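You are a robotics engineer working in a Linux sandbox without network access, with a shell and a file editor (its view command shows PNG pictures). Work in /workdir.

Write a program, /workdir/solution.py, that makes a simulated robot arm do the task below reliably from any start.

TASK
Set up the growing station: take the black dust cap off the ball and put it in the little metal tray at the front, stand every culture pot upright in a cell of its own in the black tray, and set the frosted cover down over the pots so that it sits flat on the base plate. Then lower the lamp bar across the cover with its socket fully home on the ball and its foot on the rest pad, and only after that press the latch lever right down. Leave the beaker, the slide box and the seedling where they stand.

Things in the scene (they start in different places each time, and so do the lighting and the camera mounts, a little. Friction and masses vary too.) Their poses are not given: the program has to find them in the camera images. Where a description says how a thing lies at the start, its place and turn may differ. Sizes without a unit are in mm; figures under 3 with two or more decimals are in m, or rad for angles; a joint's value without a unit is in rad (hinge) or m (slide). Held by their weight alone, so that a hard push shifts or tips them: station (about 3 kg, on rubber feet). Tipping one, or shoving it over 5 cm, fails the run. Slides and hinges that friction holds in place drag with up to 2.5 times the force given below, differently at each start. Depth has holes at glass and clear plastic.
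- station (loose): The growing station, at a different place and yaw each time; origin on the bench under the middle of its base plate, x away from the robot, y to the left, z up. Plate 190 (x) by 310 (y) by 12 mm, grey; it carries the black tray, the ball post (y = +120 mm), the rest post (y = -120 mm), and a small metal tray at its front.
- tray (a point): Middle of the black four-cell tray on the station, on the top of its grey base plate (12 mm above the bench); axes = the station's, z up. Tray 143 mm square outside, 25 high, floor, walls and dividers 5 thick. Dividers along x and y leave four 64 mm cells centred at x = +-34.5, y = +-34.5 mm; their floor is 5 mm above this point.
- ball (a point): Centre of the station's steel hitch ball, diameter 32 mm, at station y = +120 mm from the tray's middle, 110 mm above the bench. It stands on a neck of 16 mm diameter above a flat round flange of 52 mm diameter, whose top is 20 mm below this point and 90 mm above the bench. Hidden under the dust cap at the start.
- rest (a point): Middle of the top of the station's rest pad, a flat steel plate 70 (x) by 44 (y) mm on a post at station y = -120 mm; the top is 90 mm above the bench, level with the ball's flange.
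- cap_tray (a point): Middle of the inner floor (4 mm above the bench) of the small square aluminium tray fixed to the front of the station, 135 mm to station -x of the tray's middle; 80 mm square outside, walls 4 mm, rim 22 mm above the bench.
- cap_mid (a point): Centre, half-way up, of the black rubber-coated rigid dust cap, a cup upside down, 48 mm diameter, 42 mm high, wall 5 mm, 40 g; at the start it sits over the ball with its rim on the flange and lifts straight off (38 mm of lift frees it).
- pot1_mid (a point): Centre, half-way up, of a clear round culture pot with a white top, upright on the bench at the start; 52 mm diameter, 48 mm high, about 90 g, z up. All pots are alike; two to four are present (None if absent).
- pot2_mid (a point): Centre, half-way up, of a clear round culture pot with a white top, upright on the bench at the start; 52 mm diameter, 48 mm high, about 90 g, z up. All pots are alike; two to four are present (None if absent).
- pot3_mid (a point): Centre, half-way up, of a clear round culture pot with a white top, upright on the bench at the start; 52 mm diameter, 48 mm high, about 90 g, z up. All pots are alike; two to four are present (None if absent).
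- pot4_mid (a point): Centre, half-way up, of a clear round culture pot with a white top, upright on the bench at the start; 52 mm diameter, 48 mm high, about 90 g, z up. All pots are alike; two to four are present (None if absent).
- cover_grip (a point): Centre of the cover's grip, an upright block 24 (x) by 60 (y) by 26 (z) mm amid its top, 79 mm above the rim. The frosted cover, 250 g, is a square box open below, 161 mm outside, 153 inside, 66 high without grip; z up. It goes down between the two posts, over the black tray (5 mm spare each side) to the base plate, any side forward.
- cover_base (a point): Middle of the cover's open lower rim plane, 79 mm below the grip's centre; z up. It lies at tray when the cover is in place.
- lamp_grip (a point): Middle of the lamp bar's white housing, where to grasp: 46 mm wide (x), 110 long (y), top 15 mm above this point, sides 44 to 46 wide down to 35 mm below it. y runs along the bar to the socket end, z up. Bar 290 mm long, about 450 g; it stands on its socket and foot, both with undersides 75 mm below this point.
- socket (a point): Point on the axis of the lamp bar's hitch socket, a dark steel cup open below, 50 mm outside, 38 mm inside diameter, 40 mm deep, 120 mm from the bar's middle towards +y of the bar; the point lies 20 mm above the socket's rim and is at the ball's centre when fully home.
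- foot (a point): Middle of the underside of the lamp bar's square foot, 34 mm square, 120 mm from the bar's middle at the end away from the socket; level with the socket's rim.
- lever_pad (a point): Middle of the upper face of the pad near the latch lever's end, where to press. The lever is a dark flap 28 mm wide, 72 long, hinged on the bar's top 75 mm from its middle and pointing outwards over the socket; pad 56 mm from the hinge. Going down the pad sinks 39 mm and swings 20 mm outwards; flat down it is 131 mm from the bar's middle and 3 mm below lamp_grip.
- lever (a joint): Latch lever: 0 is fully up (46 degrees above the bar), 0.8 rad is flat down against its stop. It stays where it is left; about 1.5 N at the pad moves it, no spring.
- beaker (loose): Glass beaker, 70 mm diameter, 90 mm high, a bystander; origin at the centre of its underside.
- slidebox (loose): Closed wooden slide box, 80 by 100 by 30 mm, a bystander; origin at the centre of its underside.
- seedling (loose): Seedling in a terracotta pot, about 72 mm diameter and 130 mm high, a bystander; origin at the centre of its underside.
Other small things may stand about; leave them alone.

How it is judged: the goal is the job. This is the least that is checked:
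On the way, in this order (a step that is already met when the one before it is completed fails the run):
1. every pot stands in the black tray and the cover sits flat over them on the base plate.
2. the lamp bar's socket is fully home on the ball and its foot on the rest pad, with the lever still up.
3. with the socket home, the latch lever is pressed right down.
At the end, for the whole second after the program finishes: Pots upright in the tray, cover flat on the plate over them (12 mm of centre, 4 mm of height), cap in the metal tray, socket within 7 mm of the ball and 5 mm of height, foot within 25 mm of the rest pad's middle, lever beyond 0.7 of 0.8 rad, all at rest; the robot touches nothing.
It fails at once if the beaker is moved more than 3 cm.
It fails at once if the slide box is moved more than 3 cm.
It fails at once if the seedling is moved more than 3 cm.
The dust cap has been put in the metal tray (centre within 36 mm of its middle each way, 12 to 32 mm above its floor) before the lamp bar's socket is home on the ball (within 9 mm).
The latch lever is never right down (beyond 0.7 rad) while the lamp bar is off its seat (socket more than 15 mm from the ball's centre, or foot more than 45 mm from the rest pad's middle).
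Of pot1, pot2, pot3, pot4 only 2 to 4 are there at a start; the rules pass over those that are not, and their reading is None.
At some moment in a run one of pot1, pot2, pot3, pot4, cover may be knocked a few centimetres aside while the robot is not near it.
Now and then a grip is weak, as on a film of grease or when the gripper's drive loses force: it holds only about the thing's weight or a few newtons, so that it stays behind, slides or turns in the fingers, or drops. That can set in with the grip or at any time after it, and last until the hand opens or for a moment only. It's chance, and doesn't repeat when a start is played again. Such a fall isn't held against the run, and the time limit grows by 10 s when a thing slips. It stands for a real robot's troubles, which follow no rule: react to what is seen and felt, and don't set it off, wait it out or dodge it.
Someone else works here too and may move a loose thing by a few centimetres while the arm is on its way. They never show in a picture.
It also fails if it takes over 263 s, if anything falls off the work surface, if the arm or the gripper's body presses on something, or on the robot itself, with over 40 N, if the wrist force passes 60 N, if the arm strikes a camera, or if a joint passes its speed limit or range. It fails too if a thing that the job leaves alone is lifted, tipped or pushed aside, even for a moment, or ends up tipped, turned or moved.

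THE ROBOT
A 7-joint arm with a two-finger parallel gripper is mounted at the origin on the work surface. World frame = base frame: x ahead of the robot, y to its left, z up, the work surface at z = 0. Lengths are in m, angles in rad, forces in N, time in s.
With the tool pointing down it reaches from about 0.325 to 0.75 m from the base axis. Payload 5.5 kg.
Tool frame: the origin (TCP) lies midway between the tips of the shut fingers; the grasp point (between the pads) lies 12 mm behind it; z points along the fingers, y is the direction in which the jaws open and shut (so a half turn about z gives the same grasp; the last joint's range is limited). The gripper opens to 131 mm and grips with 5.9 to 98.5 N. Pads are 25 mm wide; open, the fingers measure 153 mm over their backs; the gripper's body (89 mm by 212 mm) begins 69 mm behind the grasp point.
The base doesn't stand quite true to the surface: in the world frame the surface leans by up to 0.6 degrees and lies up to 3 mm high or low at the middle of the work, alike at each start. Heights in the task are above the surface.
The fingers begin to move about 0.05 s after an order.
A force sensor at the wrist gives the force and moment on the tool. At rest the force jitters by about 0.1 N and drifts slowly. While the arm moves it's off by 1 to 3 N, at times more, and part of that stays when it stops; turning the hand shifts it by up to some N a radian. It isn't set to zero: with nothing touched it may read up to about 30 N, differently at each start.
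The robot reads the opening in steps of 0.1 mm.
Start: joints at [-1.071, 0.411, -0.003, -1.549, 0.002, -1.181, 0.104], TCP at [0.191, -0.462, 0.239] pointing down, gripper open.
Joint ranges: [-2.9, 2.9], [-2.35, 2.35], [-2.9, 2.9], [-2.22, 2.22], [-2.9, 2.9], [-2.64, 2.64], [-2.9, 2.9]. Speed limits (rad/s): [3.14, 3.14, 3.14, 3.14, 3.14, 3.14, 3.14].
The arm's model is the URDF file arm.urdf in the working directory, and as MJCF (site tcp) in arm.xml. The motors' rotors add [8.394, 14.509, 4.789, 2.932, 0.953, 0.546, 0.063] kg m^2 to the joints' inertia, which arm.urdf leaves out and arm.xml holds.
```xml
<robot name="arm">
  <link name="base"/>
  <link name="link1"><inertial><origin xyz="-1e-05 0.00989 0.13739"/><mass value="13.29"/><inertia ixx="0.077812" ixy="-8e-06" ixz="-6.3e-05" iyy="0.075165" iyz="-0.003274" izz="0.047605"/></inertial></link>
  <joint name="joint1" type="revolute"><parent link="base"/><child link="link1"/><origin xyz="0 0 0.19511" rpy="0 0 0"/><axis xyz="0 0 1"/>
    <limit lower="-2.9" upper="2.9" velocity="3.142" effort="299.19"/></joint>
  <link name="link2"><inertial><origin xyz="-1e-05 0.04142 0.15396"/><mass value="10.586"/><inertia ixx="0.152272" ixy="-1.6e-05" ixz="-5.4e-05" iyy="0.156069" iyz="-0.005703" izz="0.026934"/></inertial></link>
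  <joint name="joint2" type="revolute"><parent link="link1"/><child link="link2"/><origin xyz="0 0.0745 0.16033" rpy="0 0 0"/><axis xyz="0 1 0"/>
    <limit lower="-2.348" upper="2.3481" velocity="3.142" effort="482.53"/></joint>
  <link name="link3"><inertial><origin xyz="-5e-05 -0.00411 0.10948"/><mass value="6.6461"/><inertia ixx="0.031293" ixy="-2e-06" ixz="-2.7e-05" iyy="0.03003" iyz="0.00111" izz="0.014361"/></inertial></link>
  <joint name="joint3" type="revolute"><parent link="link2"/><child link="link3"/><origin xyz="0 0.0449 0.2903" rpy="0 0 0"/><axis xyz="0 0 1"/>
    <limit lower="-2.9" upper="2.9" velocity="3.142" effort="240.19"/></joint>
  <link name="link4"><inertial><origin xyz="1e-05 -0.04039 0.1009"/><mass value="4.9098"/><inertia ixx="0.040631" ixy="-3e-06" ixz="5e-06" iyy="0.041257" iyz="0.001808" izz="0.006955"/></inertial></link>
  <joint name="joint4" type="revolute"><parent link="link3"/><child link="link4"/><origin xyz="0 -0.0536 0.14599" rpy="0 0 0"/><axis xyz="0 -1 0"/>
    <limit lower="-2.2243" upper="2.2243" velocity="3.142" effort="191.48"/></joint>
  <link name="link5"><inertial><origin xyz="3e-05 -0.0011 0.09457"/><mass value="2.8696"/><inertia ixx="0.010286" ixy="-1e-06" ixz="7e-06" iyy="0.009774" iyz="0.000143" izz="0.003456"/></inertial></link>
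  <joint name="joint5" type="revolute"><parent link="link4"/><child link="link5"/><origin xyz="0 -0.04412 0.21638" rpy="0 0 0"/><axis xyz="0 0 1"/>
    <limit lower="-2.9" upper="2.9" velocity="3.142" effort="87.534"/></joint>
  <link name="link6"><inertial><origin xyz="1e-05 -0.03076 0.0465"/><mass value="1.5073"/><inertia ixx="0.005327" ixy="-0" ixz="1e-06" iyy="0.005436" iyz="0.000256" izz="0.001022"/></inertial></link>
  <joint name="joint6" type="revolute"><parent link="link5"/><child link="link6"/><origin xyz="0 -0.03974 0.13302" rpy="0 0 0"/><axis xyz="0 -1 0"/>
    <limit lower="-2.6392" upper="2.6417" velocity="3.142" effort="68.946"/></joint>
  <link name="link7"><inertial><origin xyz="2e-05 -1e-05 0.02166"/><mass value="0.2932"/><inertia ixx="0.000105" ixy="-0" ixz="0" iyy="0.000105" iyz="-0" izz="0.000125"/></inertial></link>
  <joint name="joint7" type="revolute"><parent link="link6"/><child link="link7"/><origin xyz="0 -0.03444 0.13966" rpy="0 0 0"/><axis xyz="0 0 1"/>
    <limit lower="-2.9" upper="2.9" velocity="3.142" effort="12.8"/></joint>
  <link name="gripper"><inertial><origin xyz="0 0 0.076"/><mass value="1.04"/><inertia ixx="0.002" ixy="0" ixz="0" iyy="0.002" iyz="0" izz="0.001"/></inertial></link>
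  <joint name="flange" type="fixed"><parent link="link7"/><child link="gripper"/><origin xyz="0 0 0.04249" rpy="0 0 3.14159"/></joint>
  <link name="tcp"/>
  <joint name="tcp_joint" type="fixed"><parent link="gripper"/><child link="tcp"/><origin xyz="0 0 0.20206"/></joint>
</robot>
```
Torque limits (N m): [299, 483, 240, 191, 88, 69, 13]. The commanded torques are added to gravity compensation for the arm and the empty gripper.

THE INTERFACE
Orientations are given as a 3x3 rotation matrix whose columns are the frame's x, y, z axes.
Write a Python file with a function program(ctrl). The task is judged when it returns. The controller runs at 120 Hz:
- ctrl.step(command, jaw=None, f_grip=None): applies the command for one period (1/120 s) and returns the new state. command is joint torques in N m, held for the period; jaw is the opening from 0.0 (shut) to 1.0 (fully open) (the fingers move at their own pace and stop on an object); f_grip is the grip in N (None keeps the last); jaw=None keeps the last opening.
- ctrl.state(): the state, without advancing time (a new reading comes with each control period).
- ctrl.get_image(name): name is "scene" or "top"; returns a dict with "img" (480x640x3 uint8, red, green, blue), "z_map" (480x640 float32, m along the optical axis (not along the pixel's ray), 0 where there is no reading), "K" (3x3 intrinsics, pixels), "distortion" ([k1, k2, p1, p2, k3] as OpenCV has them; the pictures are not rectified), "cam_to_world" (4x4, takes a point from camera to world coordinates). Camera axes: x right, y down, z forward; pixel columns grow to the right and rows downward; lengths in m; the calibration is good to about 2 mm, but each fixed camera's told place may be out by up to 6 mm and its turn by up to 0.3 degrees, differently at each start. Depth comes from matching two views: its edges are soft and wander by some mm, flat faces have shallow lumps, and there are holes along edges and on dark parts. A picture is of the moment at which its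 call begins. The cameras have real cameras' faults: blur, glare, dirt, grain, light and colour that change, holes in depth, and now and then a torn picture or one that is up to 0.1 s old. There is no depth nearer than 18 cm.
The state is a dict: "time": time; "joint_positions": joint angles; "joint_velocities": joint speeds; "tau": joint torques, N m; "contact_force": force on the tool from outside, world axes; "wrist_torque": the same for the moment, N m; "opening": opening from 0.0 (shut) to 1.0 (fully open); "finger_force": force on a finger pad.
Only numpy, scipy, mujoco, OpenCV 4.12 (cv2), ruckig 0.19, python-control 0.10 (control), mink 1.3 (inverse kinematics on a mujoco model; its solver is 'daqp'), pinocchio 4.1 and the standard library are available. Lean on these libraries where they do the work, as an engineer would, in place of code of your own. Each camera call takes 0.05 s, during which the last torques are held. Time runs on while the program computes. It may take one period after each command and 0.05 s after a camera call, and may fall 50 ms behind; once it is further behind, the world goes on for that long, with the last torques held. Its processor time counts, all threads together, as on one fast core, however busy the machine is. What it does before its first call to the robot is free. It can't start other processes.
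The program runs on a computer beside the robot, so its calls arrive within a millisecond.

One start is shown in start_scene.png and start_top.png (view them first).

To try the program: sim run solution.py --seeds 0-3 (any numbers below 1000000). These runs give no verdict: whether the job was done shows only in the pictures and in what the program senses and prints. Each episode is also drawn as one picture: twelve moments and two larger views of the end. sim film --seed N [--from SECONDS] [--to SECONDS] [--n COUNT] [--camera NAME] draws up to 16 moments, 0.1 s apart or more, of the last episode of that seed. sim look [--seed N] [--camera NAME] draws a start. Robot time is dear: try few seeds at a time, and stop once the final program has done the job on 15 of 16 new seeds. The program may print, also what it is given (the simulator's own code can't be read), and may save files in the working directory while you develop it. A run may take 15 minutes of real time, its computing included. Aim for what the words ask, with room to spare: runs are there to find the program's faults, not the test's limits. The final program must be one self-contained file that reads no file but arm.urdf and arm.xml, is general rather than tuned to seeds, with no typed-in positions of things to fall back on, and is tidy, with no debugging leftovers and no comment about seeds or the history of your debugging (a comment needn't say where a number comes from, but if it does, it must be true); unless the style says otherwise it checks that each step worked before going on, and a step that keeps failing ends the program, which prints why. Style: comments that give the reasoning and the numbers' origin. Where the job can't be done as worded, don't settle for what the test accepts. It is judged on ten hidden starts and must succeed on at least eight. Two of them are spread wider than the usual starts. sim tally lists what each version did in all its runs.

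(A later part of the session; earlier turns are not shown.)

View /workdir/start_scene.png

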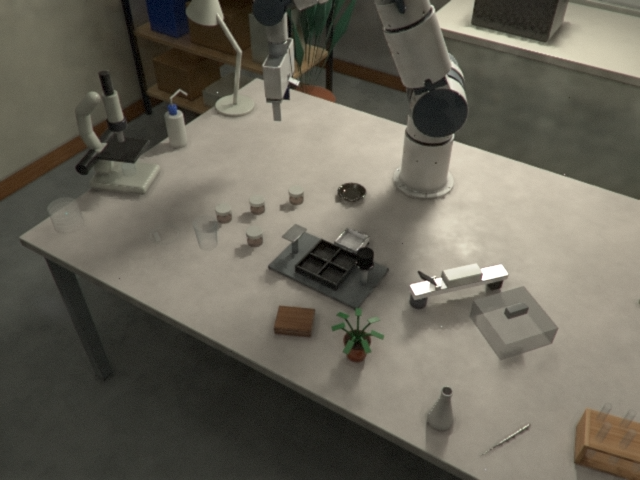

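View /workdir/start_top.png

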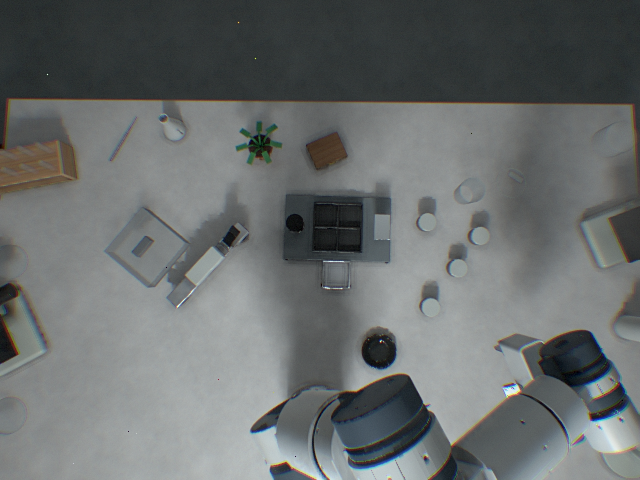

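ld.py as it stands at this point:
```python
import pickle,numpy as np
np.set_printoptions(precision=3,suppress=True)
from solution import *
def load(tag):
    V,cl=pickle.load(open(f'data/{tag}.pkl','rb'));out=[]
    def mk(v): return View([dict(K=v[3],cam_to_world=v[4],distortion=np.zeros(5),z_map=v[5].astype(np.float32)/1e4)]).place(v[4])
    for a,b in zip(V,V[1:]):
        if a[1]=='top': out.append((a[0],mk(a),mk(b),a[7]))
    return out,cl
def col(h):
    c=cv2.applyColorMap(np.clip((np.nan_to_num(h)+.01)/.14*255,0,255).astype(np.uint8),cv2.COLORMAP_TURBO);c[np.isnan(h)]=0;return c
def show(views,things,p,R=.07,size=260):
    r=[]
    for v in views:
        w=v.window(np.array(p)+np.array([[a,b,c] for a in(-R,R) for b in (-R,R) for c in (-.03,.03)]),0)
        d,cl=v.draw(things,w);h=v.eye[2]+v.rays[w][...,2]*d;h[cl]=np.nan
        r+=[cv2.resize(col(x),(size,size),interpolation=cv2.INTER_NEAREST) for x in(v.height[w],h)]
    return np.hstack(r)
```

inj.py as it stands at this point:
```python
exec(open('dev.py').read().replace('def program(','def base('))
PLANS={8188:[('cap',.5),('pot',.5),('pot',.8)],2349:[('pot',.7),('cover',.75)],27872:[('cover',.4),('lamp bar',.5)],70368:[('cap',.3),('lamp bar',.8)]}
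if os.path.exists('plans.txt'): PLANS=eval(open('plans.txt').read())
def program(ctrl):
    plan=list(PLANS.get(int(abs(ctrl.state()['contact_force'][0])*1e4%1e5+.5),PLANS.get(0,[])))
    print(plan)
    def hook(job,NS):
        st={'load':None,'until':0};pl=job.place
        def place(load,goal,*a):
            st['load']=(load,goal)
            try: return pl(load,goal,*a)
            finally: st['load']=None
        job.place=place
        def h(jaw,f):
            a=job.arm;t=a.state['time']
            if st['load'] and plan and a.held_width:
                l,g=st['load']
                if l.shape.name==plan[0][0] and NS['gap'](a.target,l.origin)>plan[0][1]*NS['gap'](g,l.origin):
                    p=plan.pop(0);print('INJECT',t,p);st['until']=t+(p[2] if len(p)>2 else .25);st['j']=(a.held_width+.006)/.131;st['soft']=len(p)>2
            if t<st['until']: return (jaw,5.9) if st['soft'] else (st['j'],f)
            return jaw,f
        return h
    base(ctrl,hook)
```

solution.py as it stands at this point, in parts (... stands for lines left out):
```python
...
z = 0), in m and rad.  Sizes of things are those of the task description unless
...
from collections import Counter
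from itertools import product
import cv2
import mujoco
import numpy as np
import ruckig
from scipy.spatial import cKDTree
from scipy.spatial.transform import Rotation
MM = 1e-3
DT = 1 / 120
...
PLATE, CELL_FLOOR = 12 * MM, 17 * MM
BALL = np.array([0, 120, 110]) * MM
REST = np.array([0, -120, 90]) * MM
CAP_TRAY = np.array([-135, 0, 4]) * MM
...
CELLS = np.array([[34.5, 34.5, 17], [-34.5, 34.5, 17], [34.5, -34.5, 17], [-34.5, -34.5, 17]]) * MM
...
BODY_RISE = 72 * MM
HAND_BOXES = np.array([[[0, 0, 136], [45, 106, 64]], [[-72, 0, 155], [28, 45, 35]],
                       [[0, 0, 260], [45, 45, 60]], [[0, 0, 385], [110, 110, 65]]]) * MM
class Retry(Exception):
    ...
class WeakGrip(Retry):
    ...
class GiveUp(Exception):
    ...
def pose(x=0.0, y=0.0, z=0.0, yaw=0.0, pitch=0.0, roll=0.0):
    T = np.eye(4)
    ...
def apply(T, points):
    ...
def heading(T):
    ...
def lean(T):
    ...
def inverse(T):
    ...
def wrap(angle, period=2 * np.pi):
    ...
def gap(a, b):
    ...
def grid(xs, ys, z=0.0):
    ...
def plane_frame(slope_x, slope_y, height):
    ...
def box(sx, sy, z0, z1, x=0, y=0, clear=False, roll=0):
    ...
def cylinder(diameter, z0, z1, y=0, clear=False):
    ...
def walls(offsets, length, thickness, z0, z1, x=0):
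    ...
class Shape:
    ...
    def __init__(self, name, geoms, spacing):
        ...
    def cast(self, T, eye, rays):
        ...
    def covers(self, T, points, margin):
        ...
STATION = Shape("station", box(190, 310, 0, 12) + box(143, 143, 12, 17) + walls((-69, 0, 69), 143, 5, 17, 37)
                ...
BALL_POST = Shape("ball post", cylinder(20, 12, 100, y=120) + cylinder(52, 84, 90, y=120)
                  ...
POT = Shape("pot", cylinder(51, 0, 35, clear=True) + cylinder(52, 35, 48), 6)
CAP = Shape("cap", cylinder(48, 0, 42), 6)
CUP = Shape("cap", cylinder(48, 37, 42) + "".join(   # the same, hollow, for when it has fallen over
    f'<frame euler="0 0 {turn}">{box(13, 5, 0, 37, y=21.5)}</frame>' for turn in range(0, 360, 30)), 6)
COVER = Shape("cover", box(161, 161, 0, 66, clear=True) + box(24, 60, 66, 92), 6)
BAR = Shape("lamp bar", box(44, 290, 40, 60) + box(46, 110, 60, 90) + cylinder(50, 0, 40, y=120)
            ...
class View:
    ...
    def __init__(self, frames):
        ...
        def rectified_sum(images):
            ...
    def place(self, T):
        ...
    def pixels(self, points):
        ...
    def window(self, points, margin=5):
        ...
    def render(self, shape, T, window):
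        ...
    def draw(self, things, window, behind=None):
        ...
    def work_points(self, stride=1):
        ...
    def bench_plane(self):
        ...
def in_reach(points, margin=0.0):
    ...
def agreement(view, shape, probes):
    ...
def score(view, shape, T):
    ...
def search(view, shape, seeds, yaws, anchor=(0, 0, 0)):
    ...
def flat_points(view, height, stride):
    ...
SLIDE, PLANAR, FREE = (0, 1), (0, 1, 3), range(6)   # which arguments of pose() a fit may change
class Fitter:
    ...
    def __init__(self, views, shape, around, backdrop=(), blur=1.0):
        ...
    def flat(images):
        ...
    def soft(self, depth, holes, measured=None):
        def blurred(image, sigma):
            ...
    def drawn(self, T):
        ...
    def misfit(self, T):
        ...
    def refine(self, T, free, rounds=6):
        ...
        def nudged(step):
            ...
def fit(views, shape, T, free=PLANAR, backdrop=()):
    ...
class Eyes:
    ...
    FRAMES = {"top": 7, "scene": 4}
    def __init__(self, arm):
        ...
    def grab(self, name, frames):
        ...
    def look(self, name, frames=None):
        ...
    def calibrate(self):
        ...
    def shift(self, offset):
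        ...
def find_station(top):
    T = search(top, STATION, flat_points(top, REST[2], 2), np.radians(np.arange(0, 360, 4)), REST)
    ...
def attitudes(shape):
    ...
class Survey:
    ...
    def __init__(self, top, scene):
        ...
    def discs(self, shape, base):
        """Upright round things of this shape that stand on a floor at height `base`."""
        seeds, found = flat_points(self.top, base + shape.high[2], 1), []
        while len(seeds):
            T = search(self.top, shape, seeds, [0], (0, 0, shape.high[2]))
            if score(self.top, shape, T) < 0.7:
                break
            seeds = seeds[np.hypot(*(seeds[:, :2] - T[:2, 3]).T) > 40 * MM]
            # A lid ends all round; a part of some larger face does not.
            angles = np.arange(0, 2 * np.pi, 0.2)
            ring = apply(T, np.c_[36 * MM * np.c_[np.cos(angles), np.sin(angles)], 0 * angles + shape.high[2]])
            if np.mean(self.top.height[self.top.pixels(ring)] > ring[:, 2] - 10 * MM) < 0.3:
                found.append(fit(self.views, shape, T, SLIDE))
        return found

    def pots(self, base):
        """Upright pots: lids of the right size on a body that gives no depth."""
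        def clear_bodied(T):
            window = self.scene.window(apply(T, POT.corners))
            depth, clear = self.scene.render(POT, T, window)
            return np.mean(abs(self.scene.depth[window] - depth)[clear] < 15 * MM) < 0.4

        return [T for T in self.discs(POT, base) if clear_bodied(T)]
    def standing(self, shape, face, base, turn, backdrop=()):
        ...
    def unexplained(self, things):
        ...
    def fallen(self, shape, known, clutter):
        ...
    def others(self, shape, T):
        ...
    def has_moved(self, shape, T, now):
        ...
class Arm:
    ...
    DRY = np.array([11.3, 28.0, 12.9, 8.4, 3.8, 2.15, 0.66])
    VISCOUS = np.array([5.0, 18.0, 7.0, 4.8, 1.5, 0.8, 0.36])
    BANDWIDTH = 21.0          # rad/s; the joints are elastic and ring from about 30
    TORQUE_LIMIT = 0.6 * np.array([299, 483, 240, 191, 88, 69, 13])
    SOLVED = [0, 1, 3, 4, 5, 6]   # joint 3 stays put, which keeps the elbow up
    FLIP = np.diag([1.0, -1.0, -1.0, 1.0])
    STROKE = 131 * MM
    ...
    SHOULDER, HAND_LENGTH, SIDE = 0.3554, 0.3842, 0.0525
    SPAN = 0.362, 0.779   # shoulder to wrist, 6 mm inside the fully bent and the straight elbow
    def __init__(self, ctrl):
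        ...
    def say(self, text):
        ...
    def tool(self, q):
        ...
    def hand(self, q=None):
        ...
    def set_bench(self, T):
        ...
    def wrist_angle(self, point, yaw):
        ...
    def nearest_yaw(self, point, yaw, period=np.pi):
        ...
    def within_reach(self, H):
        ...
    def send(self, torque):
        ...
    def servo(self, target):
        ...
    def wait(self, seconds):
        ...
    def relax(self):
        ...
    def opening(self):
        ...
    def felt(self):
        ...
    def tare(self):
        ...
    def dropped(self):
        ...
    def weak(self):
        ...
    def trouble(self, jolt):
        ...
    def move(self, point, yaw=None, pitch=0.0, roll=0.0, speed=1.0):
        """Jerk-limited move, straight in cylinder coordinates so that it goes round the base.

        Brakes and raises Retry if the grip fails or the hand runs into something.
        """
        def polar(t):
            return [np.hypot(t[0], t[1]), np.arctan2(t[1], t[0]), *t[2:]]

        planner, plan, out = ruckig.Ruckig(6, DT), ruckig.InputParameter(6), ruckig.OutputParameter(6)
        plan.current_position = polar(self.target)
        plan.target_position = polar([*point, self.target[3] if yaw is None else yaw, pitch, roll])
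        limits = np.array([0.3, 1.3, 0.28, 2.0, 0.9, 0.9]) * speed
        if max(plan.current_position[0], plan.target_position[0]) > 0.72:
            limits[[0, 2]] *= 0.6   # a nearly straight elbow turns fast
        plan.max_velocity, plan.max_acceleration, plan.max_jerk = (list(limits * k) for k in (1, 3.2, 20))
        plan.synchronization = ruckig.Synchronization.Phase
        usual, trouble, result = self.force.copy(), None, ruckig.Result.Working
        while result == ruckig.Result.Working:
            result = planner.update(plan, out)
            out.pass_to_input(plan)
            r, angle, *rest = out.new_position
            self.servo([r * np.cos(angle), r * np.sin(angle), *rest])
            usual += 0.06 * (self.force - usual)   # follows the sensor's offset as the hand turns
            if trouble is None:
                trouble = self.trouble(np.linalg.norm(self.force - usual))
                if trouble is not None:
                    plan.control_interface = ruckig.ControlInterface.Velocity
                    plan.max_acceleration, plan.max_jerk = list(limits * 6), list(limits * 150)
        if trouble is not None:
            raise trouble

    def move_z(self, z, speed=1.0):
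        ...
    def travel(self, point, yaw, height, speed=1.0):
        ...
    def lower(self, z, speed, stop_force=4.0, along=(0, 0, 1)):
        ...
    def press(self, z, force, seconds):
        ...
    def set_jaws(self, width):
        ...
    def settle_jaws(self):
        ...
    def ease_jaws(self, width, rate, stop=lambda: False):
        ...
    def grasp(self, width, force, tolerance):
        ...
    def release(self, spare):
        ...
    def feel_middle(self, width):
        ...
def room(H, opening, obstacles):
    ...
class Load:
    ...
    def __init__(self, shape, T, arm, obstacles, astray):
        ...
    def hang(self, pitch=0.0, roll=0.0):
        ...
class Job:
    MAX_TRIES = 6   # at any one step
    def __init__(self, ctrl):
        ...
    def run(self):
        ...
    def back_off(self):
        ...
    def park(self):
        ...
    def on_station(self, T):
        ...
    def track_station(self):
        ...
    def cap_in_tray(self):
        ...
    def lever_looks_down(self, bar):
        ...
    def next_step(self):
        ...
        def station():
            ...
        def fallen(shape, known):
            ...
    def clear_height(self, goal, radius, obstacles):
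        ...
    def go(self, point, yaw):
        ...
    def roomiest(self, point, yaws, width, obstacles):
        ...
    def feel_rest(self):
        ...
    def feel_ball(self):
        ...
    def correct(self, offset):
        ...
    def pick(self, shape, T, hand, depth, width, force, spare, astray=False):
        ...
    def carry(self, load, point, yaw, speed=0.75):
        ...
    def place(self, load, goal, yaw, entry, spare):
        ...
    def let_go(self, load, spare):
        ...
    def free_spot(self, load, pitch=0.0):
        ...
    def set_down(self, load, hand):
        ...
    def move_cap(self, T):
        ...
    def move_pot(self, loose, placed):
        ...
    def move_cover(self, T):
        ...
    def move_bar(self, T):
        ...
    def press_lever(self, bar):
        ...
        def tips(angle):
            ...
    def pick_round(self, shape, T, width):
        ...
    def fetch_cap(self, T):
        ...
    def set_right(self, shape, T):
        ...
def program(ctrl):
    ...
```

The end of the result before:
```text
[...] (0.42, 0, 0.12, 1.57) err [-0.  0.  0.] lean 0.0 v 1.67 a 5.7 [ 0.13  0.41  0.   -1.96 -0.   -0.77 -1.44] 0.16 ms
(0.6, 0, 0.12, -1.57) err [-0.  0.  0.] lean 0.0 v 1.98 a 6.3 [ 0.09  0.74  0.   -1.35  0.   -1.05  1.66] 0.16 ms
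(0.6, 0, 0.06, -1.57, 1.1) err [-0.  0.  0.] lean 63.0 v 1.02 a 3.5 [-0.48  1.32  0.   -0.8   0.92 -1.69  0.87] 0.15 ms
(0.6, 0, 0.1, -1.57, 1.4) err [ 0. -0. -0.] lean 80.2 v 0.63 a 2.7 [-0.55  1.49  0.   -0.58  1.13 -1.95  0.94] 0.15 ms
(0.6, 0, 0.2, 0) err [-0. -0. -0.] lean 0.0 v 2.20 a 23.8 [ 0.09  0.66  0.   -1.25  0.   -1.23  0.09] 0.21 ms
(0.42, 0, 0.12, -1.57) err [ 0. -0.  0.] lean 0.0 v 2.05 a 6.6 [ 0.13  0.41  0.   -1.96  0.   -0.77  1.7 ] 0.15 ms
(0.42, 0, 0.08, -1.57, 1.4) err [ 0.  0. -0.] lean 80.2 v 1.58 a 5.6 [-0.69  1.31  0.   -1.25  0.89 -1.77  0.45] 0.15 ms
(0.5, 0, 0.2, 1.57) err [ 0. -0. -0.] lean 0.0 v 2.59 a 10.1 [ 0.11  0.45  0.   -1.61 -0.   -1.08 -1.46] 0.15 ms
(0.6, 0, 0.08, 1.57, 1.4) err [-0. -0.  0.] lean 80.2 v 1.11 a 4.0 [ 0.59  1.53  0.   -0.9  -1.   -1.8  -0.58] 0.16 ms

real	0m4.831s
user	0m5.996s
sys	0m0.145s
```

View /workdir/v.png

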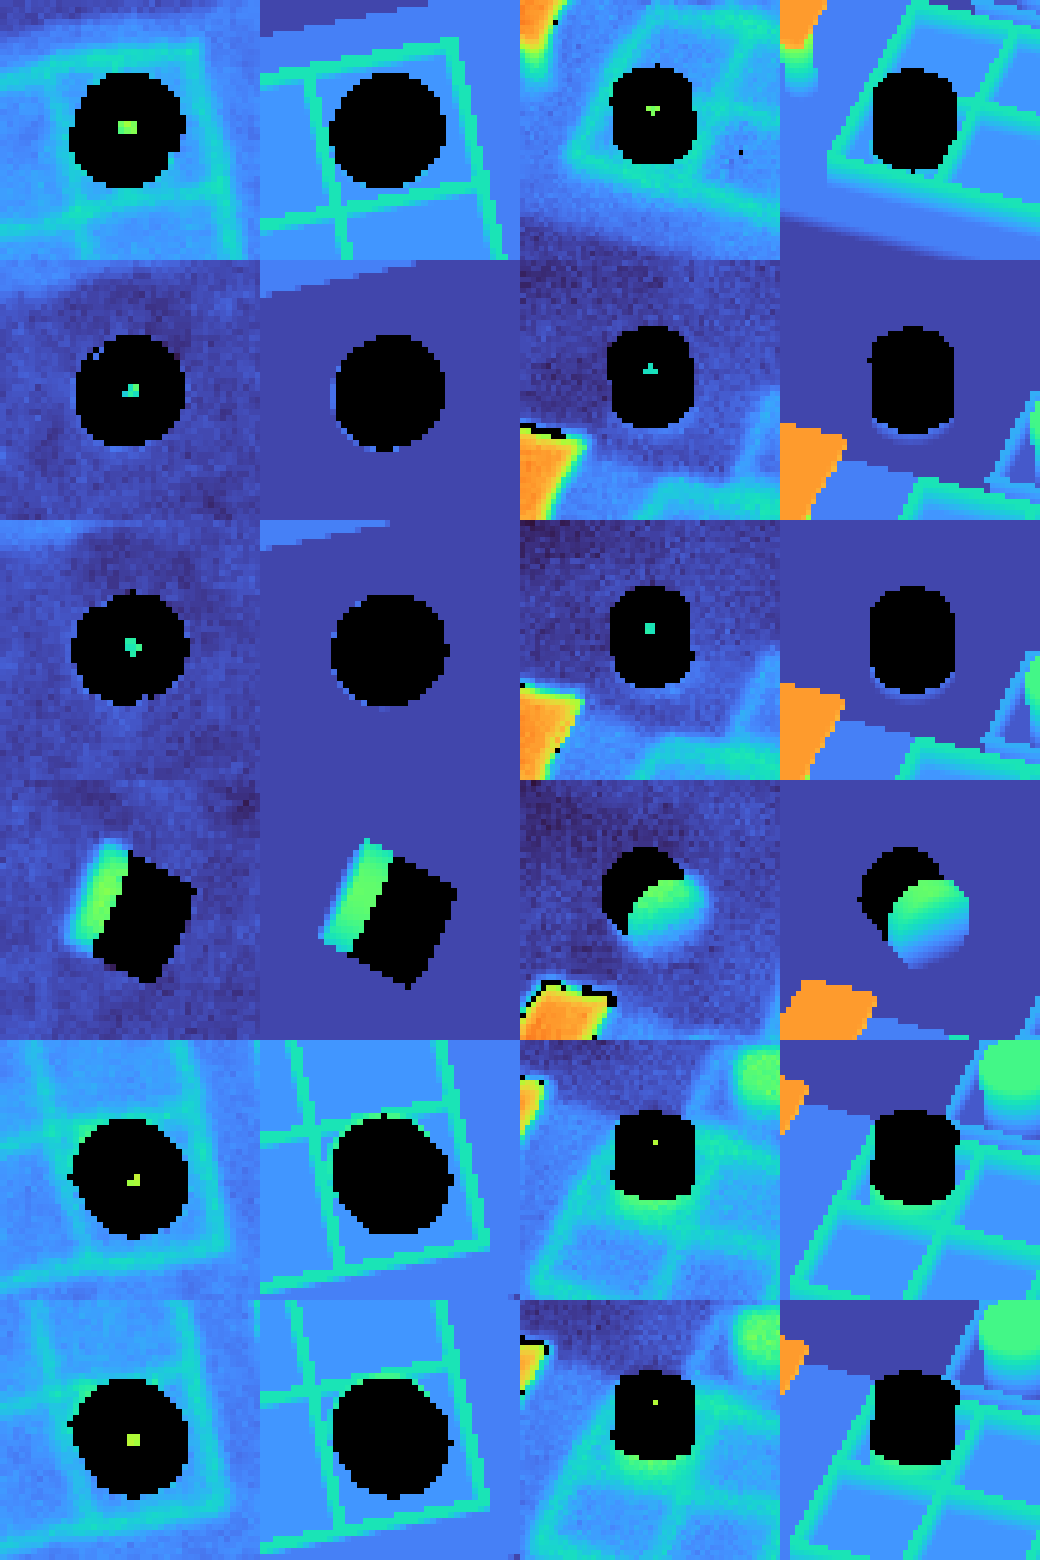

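```bash
cd /workdir; cat > e2.py <<'E'
exec(open('ed.py').read())
rep('''            if np.mean(self.top.height[self.top.pixels(ring)] > ring[:, 2] - 10 * MM) < 0.3:
                found.append(fit(self.views, shape, T, SLIDE))
        return found
''','''            if np.mean(self.top.height[self.top.pixels(ring)] > ring[:, 2] - 10 * MM) < 0.3:
                found.append(fit(self.views, shape, T, SLIDE))
        # A pot that has caught on a cell's wall leans by 22 degrees or more.
        return [T for T in found if self.slope(shape, T) < np.tan(np.radians(13))]

    def slope(self, shape, T):
        probes = apply(T, shape.probes[np.hypot(*shape.probes[:, :2].T) < 19 * MM])
        height = self.top.height[self.top.pixels(probes)]
        seen = ~np.isnan(height)
        A = np.c_[probes[:, :2] - T[:2, 3], np.ones(len(probes))]
        return np.hypot(*np.linalg.lstsq(A[seen], height[seen], rcond=None)[0][:2])
''')
rep("            return [np.hypot(t[0], t[1]), np.arctan2(t[1], t[0]), *t[2:]]\n","""            x, y, z, yaw, *leaning = t
            return [np.hypot(x, y), np.arctan2(y, x), z, yaw - np.arctan2(y, x), *leaning]
""")
rep('''            r, angle, *rest = out.new_position
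            self.servo([r * np.cos(angle), r * np.sin(angle), *rest])''','''            r, angle, z, turn, *leaning = out.new_position
            self.servo([r * np.cos(angle), r * np.sin(angle), z, angle + turn, *leaning])''')
rep("limits[[0, 2]] *= 0.6 ","limits[[0, 2]] *= 0.5 ")
rep("1.3, 0.28, 2.0, 0.9, 0.9]","1.3, 0.28, 1.9, 0.8, 0.8]")
save()
E
python3 e2.py; cat > t3.py <<'E'
from ld import *
o=Survey.slope;R=[]
def sl(s,sh,T): v=o(s,sh,T);R.append(np.degrees(np.arctan(v)));return v
Survey.slope=sl
for tag in ('r08188','r02349','r27872','r70368'):
    for t,top,sc,st in load(tag)[0]:
        s=Survey(top,sc);s.pots(0);s.pots(.017);s.discs(CAP,.09)
print(len(R),np.sort(R)[-10:],np.median(R))
E
python3 t3.py
sed -i 's/%1e5+.5)/%1e5)/' inj.py
echo "{8188:[('pot',.5),('pot',.8)],2349:[('pot',.7),('cover',.75)],27872:[('cover',.4),('lamp bar',.5)],70368:[('cap',.2),('lamp bar',.8)]}" > plans.txt
time sim run inj.py --seeds 1-4 > o.txt; grep -v "standing\|vacated\|correct\|cap in tray" o.txt
```

```text
168 [10.548 12.013 12.368 14.288 15.074 15.208 43.618 44.69  45.056 48.058] 4.815447444613294
seed 1: ran (216.99 s, 11.36 s of it while the program computed)
  peaks (forces smoothed over 0.04 s; joint_speed as a share of its limit): {'wrist_N': 9.25, 'joint_speed': 0.6}; upsets: ['pot2 knocked at 50.2 s']
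  printed:
    [('pot', 0.5), ('pot', 0.8)]
    data/r08188
       pots [] 2
       2.5 s  feel for the rest pad
       pots [] 2
      13.1 s  move the cap
       touch [0.14 0.96 0.92] [-0.66  2.45 12.9 ]
       pots [] 2
      25.6 s  feel for the ball
       pots [] 2
      37.0 s  put pot 1 in
      43.5 s    the grip has gone weak; setting it down
       pots [] 2
      51.5 s  put pot 1 in
      57.2 s    the grip has gone weak; setting it down
       pots [] 2
      62.9 s  put pot 1 in
    INJECT 69.4167 ('pot', 0.5)
      69.8 s    the grip has gone weak; going on gently
      69.8 s    it fell out of the hand
       pots [] 1
       fallen pot 0.8683865907908813 1.4436564601275852 [ 0.66 -0.07  0.06] [ 0.1  -0.   -0.99]
      73.5 s  right pot 1
       pots [] 1
       fallen pot 1.015730163957565 1.5173334528257367 [ 0.48 -0.3   0.02] [ 0.46  0.89 -0.01]
      90.7 s  right pot 1
       pots [] 2
     106.4 s  put pot 1 in
    INJECT 112.8 ('pot', 0.8)
     113.1 s    the grip has gone weak; going on gently
     113.3 s    it fell out of the hand
       pots [] 1
       fallen pot 1.0282700425249425 1.506790534330519 [ 0.62 -0.15  0.07] [-0.41 -0.11 -0.91]
     116.8 s  right pot 1
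       pots [] 1
       fallen pot 1.0502148300178529 1.5731609569548302 [ 0.49 -0.29  0.02] [0.48 0.88 0.03]
     134.5 s  right pot 1
       pots [] 2
     150.1 s  put pot 1 in
       touch [-0.12 -0.22  0.08] [-1.32  0.97  9.46]
       pots [array([33.2, 33.9])] 1
     163.1 s  put pot 2 in
       touch [-0.16 -0.21 -0.3 ] [-1.15  1.44 10.11]
       pots [array([34. , 34.8]), array([-35. ,  34.9])] 0
     177.1 s  put the cover on
       touch [-0.06  1.39  1.67] [-1.58  1.06  8.47]
       pots [] 0
     191.4 s  put the lamp bar on
       touch [-0.34  1.09  2.44] [-0.75  1.13  7.12]
       socket [ -0.48 119.63  90.  ] [  -0.8  -120.37   90.  ]
     205.7 s  press the lever
       lever -2.250090521807441 [-1.21  1.71  9.03]
       socket [ -1.03 118.94  90.  ] [  -0.19 -121.06   90.  ]
       lever seen 19.332647
     215.3 s  done
seed 2: ran (130.57 s, 10.28 s of it while the program computed)
  peaks (forces smoothed over 0.04 s; joint_speed as a share of its limit): {'wrist_N': 9.38, 'joint_speed': 0.6}; upsets: ['pot2 was moved 19 mm at 4.3 s', 'cover knocked at 51.5 s']
  printed:
    Traceback (most recent call last):
      File "<string>", line 19, in base
      File "solution.py", line 896, in run
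        raise GiveUp(f"could not {name} in {self.MAX_TRIES} tries")
    GiveUp: could not right pot 1 in 6 tries
    [('pot', 0.7), ('cover', 0.75)]
    data/r02349
       pots [] 3
       2.5 s  feel for the rest pad
       pots [] 3
      12.7 s  move the cap
       touch [0.13 0.84 0.94] [-0.38  1.26 12.02]
       pots [] 3
      25.3 s  feel for the ball
       pots [] 3
      36.6 s  put pot 1 in
    INJECT 43.0 ('pot', 0.7)
      43.3 s    the grip has gone weak; going on gently
      43.4 s    it fell out of the hand
       pots [] 2
       fallen pot 0.5493781437749107 0.9646561004137278 [0.77 0.18 0.04] [0.19 0.75 0.63]
      46.8 s  right pot 1
      54.0 s    a finger landed on something
       pots [] 2
       fallen pot 0.6567278960067898 0.55720367475695 [0.75 0.17 0.05] [ 0.7   0.71 -0.13]
      60.4 s  right pot 1
      67.5 s    a finger landed on something
       pots [] 2
       fallen pot 0.6598852416606686 0.6082824722289633 [0.76 0.17 0.06] [ 0.56  0.83 -0.06]
      73.9 s  right pot 1
      81.1 s    a finger landed on something
       pots [] 2
       fallen pot 0.6567278960067898 0.8053067902961504 [0.77 0.18 0.04] [0.37 0.69 0.62]
      87.5 s  right pot 1
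      94.6 s    a finger landed on something
       pots [] 2
       fallen pot 0.6504132046990322 0.5306080002416729 [0.76 0.17 0.05] [0.46 0.88 0.13]
     101.0 s  right pot 1
     108.2 s    a finger landed on something
       pots [] 2
       fallen pot 0.669357278622305 0.5477332960577115 [0.76 0.17 0.05] [ 0.64  0.76 -0.12]
     114.6 s  right pot 1
     121.7 s    a finger landed on something
       pots [] 2
       fallen pot 0.6472558590451535 0.7554880467050075 [0.76 0.18 0.04] [0.44 0.71 0.55]
seed 3: ran (168.57 s, 9.95 s of it while the program computed)
  peaks (forces smoothed over 0.04 s; joint_speed as a share of its limit): {'wrist_N': 9.09, 'joint_speed': 0.61}; upsets: ['pot1 was moved 25 mm at 4.1 s', 'cover knocked at 32.2 s']
  printed:
    [('cover', 0.4), ('lamp bar', 0.5)]
    data/r27872
       pots [] 2
       2.5 s  feel for the rest pad
       pots [] 2
      13.4 s  move the cap
       touch [-0.23  0.73  0.13] [-0.95  1.65 12.73]
       pots [] 2
      26.3 s  feel for the ball
       pots [] 2
      38.3 s  put pot 1 in
       touch [-0.23  1.04  1.63] [-1.18  1.41  9.01]
       pots [array([36.1, 33.4])] 1
      51.6 s  put pot 2 in
       touch [-0.33  0.74  1.92] [-2.26  0.91 11.78]
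       pots [array([35.7, 33.2]), array([-35.8,  33. ])] 0
      65.0 s  put the cover on
      71.8 s    the grip is weak; taking it afresh
    INJECT 75.3667 ('cover', 0.4)
      75.7 s    the grip has gone weak; going on gently
      75.9 s    it fell out of the hand
       pots [array([36. , 33.6]), array([-35.8,  33.6])] 0
       fallen cover 1.2842584382317197 2.0238545141379003 [0.63 0.33 0.04] [0.34 0.19 0.92]
      78.7 s  right the cover
       pots [array([34.6, 32.8]), array([-35.4,  33.5])] 0
     101.2 s  put the cover on
       touch [-0.42  1.19 -0.13] [-1.07  1.27  9.79]
       pots [] 0
     115.0 s  put the lamp bar on
    INJECT 122.1667 ('lamp bar', 0.5)
     122.5 s    the grip has gone weak; going on gently
     122.6 s    it fell out of the hand
       pots [] 0
       fallen lamp bar 1.2680815397573548 1.7511081383223757 [0.36 0.3  0.02] [ 0.87 -0.5   0.02]
     125.5 s  right the lamp bar
       pots [] 0
     144.1 s  put the lamp bar on
       touch [-0.6   1.17 -0.01] [-1.89  0.57  8.39]
       socket [  1.02 121.72  90.  ] [  -2.93 -118.24   90.  ]
     158.4 s  press the lever
       lever -0.6427165498343324 [-1.02  1.36  8.73]
       socket [  1.31 121.09  90.  ] [  -3.12 -118.86   90.  ]
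       lever seen 17.903446
     166.9 s  done
seed 4: ran (125.32 s, 6.33 s of it while the program computed)
  peaks (forces smoothed over 0.04 s; joint_speed as a share of its limit): {'wrist_N': 8.09, 'joint_speed': 0.6}
  printed:
    [('cap', 0.2), ('lamp bar', 0.8)]
    data/r70368
       pots [] 3
       2.5 s  feel for the rest pad
       pots [] 3
      12.9 s  move the cap
    INJECT 19.2417 ('cap', 0.2)
      19.6 s    the grip has gone weak; going on gently
      19.7 s    it fell out of the hand
       pots [] 3
       fallen cap 0.648064682464528 1.027564494289797 [0.54 0.14 0.04] [-0.03 -0.01 -1.  ]
      23.2 s  fetch the cap
       touch [-0.15  0.45 -6.06] [-1.11  2.22 10.6 ]
       pots [] 3
      37.7 s  feel for the ball
       pots [] 3
      49.5 s  put pot 1 in
       touch [-0.01 -0.07  1.18] [-1.34  0.52  8.24]
       pots [array([35.5, 32.5])] 2
      62.8 s  put pot 2 in
       touch [-0.07  0.05  1.33] [-2.13  1.57  9.13]
       pots [array([35.5, 32.8]), array([-33.7,  35.4])] 1
      76.0 s  put pot 3 in
       touch [-0.09  0.55  0.91] [-0.74  1.43  8.13]
       pots [array([35.9, 32.4]), array([ 33.2, -34.4]), array([-32.8,  36.2])] 0
      90.0 s  put the cover on
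       touch [-0.29  1.1   0.93] [-0.94  1.21  9.27]
       pots [] 0
     104.2 s  put the lamp bar on
    INJECT 110.9 ('lamp bar', 0.8)
     111.2 s    the grip has gone weak; going on gently
     111.4 s    it fell out of the hand
       socket [  0.17 119.87  90.  ] [  14.39 -119.71   90.  ]
     114.5 s  press the lever
       lever -1.2025612189327795 [0.42 1.77 7.96]
       socket [  0.55 118.73  90.  ] [  14.42 -120.87   90.  ]
       lever seen 20.530106
     123.7 s  done
seed 1 drawn, picture: /workdir/pics/film_29_1.png
seed 2 drawn, picture: /workdir/pics/film_29_2.png
seed 3 drawn, picture: /workdir/pics/film_29_3.png
seed 4 drawn, picture: /workdir/pics/film_29_4.png
4 run

real	4m40.381s
user	0m0.021s
sys	0m0.005s
```

```bash
cd /workdir; cat > t3.py <<'E'
from ld import *
o=Survey.slope;rows=[]
def sl(s,sh,T):
    v=o(s,sh,T);d=np.degrees(np.arctan(v))
    if d>10.5: print(tag,t,sh.name,T[:3,3],round(d,1));rows.append(show(s.views,[(STATION,st),(sh,T)],apply(T,sh.middle),.045,170))
    return v
Survey.slope=sl
for tag in ('r08188','r02349','r27872','r70368'):
    for t,top,sc,st in load(tag)[0]:
        s=Survey(top,sc);s.pots(0);s.pots(.017);s.discs(CAP,.09)
cv2.imwrite('v.png',np.vstack(rows[:8]))
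E
python3 t3.py;sim film --seed 2 --from 43 --to 54.3 --n 12
```

View /workdir/v.png

View /workdir/pics/film_29_2.png

```text
r08188 2.025 cap [0.615 0.011 0.09 ] 12.4
picture: /workdir/pics/part_2_2.png
Traceback (most recent call last):
  File "/workdir/t3.py", line 10, in <module>
    s=Survey(top,sc);s.pots(0);s.pots(.017);s.discs(CAP,.09)
                                            ~~~~~~~^^^^^^^^^
  File "/workdir/solution.py", line 439, in discs
    return [T for T in found if self.slope(shape, T) < np.tan(np.radians(13))]
                                ~~~~~~~~~~^^^^^^^^^^
  File "/workdir/t3.py", line 5, in sl
    if d>10.5: print(tag,t,sh.name,T[:3,3],round(d,1));rows.append(show(s.views,[(STATION,st),(sh,T)],apply(T,sh.middle),.045,170))
                                                                   ~~~~^^^^^^^^^^^^^^^^^^^^^^^^^^^^^^^^^^^^^^^^^^^^^^^^^^^^^^^^^^^
  File "/workdir/ld.py", line 16, in show
    d,cl=v.draw(things,w);h=v.eye[2]+v.rays[w][...,2]*d;h[cl]=np.nan
         ~~~~~~^^^^^^^^^^
  File "/workdir/solution.py", line 224, in draw
    own_depth, own_clear = self.render(shape, T, window)
                           ~~~~~~~~~~~^^^^^^^^^^^^^^^^^^
  File "/workdir/solution.py", line 217, in render
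    depth, clear = shape.cast(T, self.eye, rays.reshape(-1, 3))
                   ~~~~~~~~~~^^^^^^^^^^^^^^^^^^^^^^^^^^^^^^^^^^
  File "/workdir/solution.py", line 145, in cast
    mujoco.mj_multiRay(self.model, self.data, (eye - T[:3, 3]) @ T[:3, :3], (rays @ T[:3, :3]).ravel(),
                                                     ~^^^^^^^
TypeError: 'NoneType' object is not subscriptable
```

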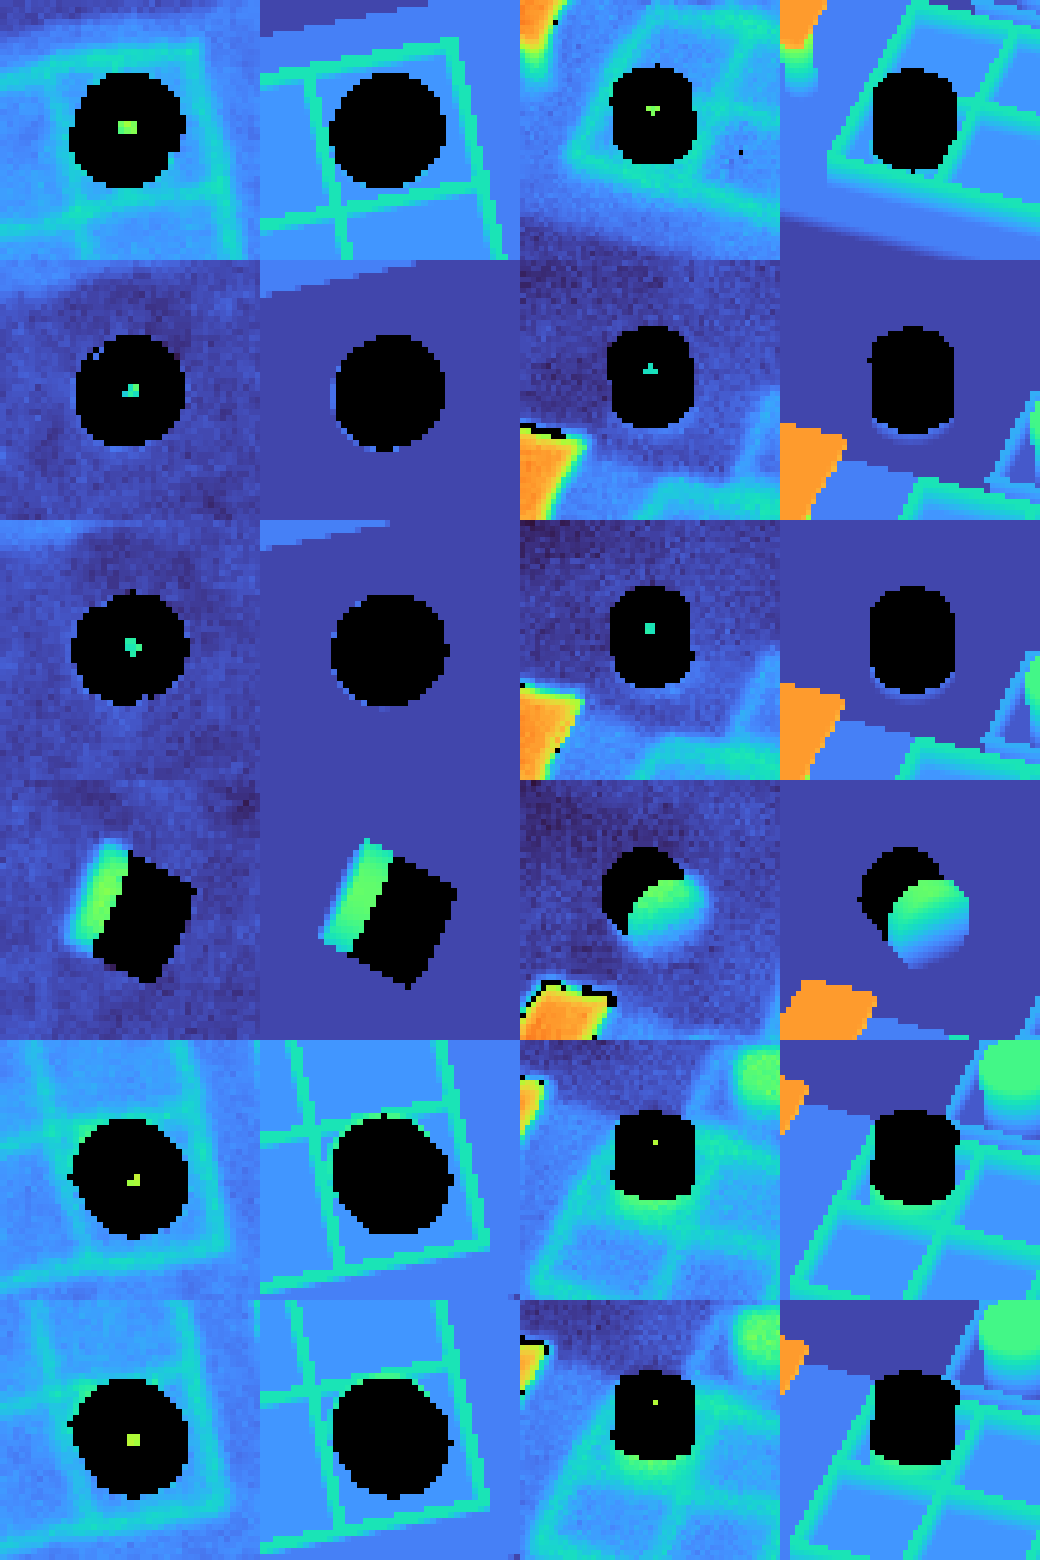

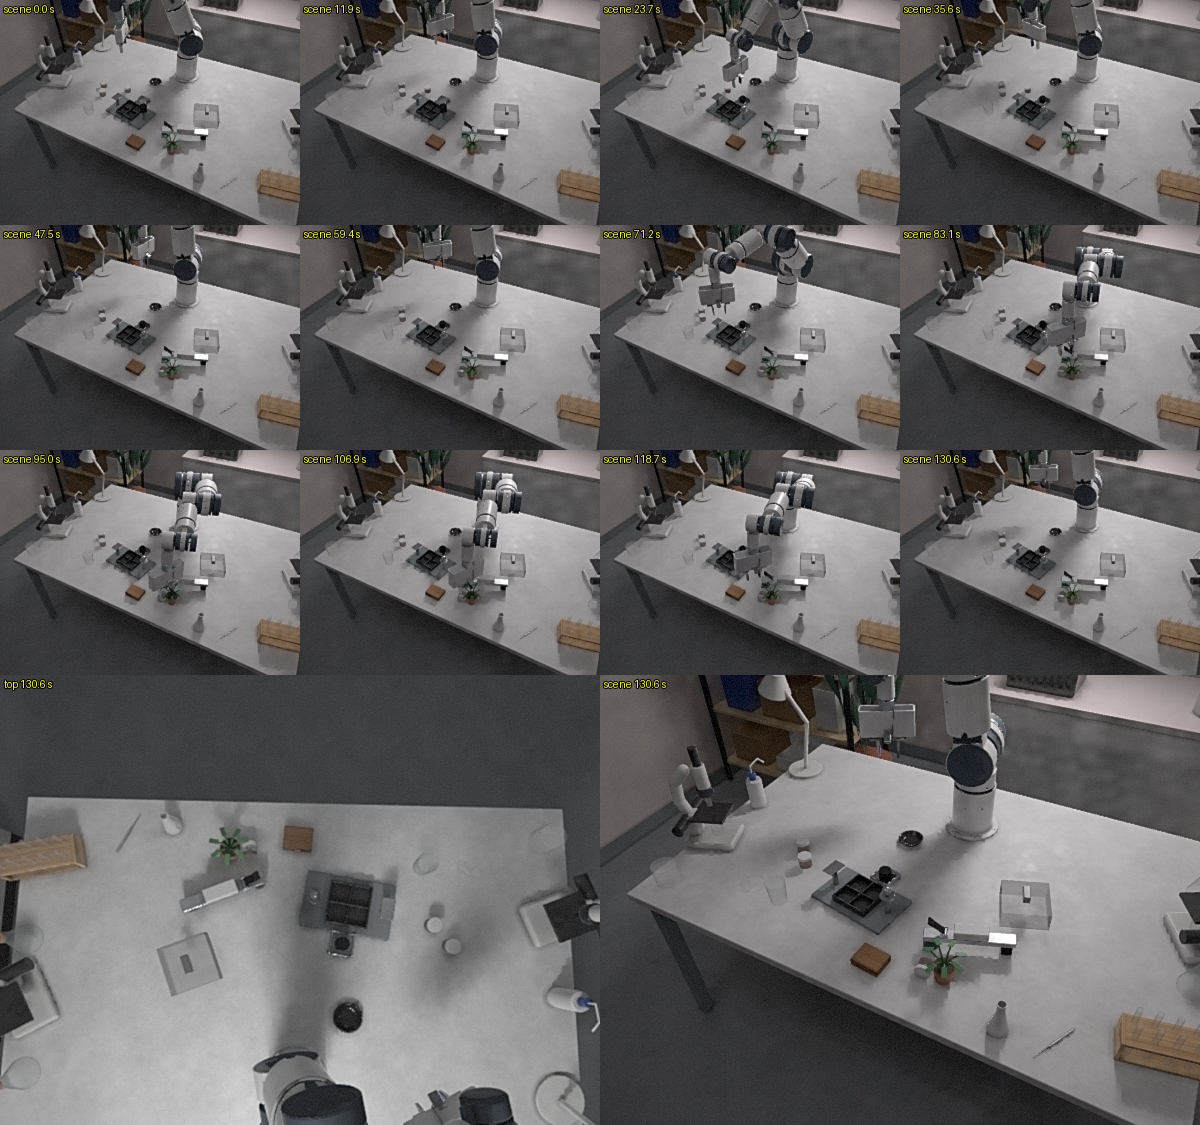

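```bash
cd /workdir; cat > t3.py <<'E'
from ld import *
R=[]
for tag in ('r08188','r02349','r27872','r70368','r31217'):
  try: S=load(tag)[0]
  except: continue
  for t,top,sc,st in S:
        s=Survey(top,sc)
        for b in (0,.017):
            Survey.slope,o=(lambda *a:0),Survey.slope
            P=s.pots(b);Survey.slope=o
            for T in P:
                F=fit(s.views,POT,T,FREE,[(STATION,st)] if st is not None else [])
                R.append((b,np.degrees(np.arctan(s.slope(POT,T))),np.degrees(lean(F)),(apply(F,[0,0,.048])[2]-b-.048)*1e3,score(top,POT,T)))
R=np.array(R)
for b in (0,.017):
    r=R[R[:,0]==b];print(b,len(r));print(np.percentile(r[:,1:],[0,5,50,95,100],axis=0))
E
python3 t3.py
```

```text
0 82
[[ 0.537  0.08  -5.039  0.829]
 [ 1.384  0.299 -3.63   0.869]
 [ 5.659  1.166 -1.345  0.99 ]
 [ 9.598  4.495  0.876  1.   ]
 [11.602  7.671  1.207  1.   ]]
0.017 21
[[ 0.439  0.189 -6.426  0.765]
 [ 1.     0.362 -6.255  0.776]
 [ 4.308  1.705 -0.405  0.99 ]
 [ 8.891  5.077  1.508  1.   ]
 [ 9.462  5.499  1.701  1.   ]]
```

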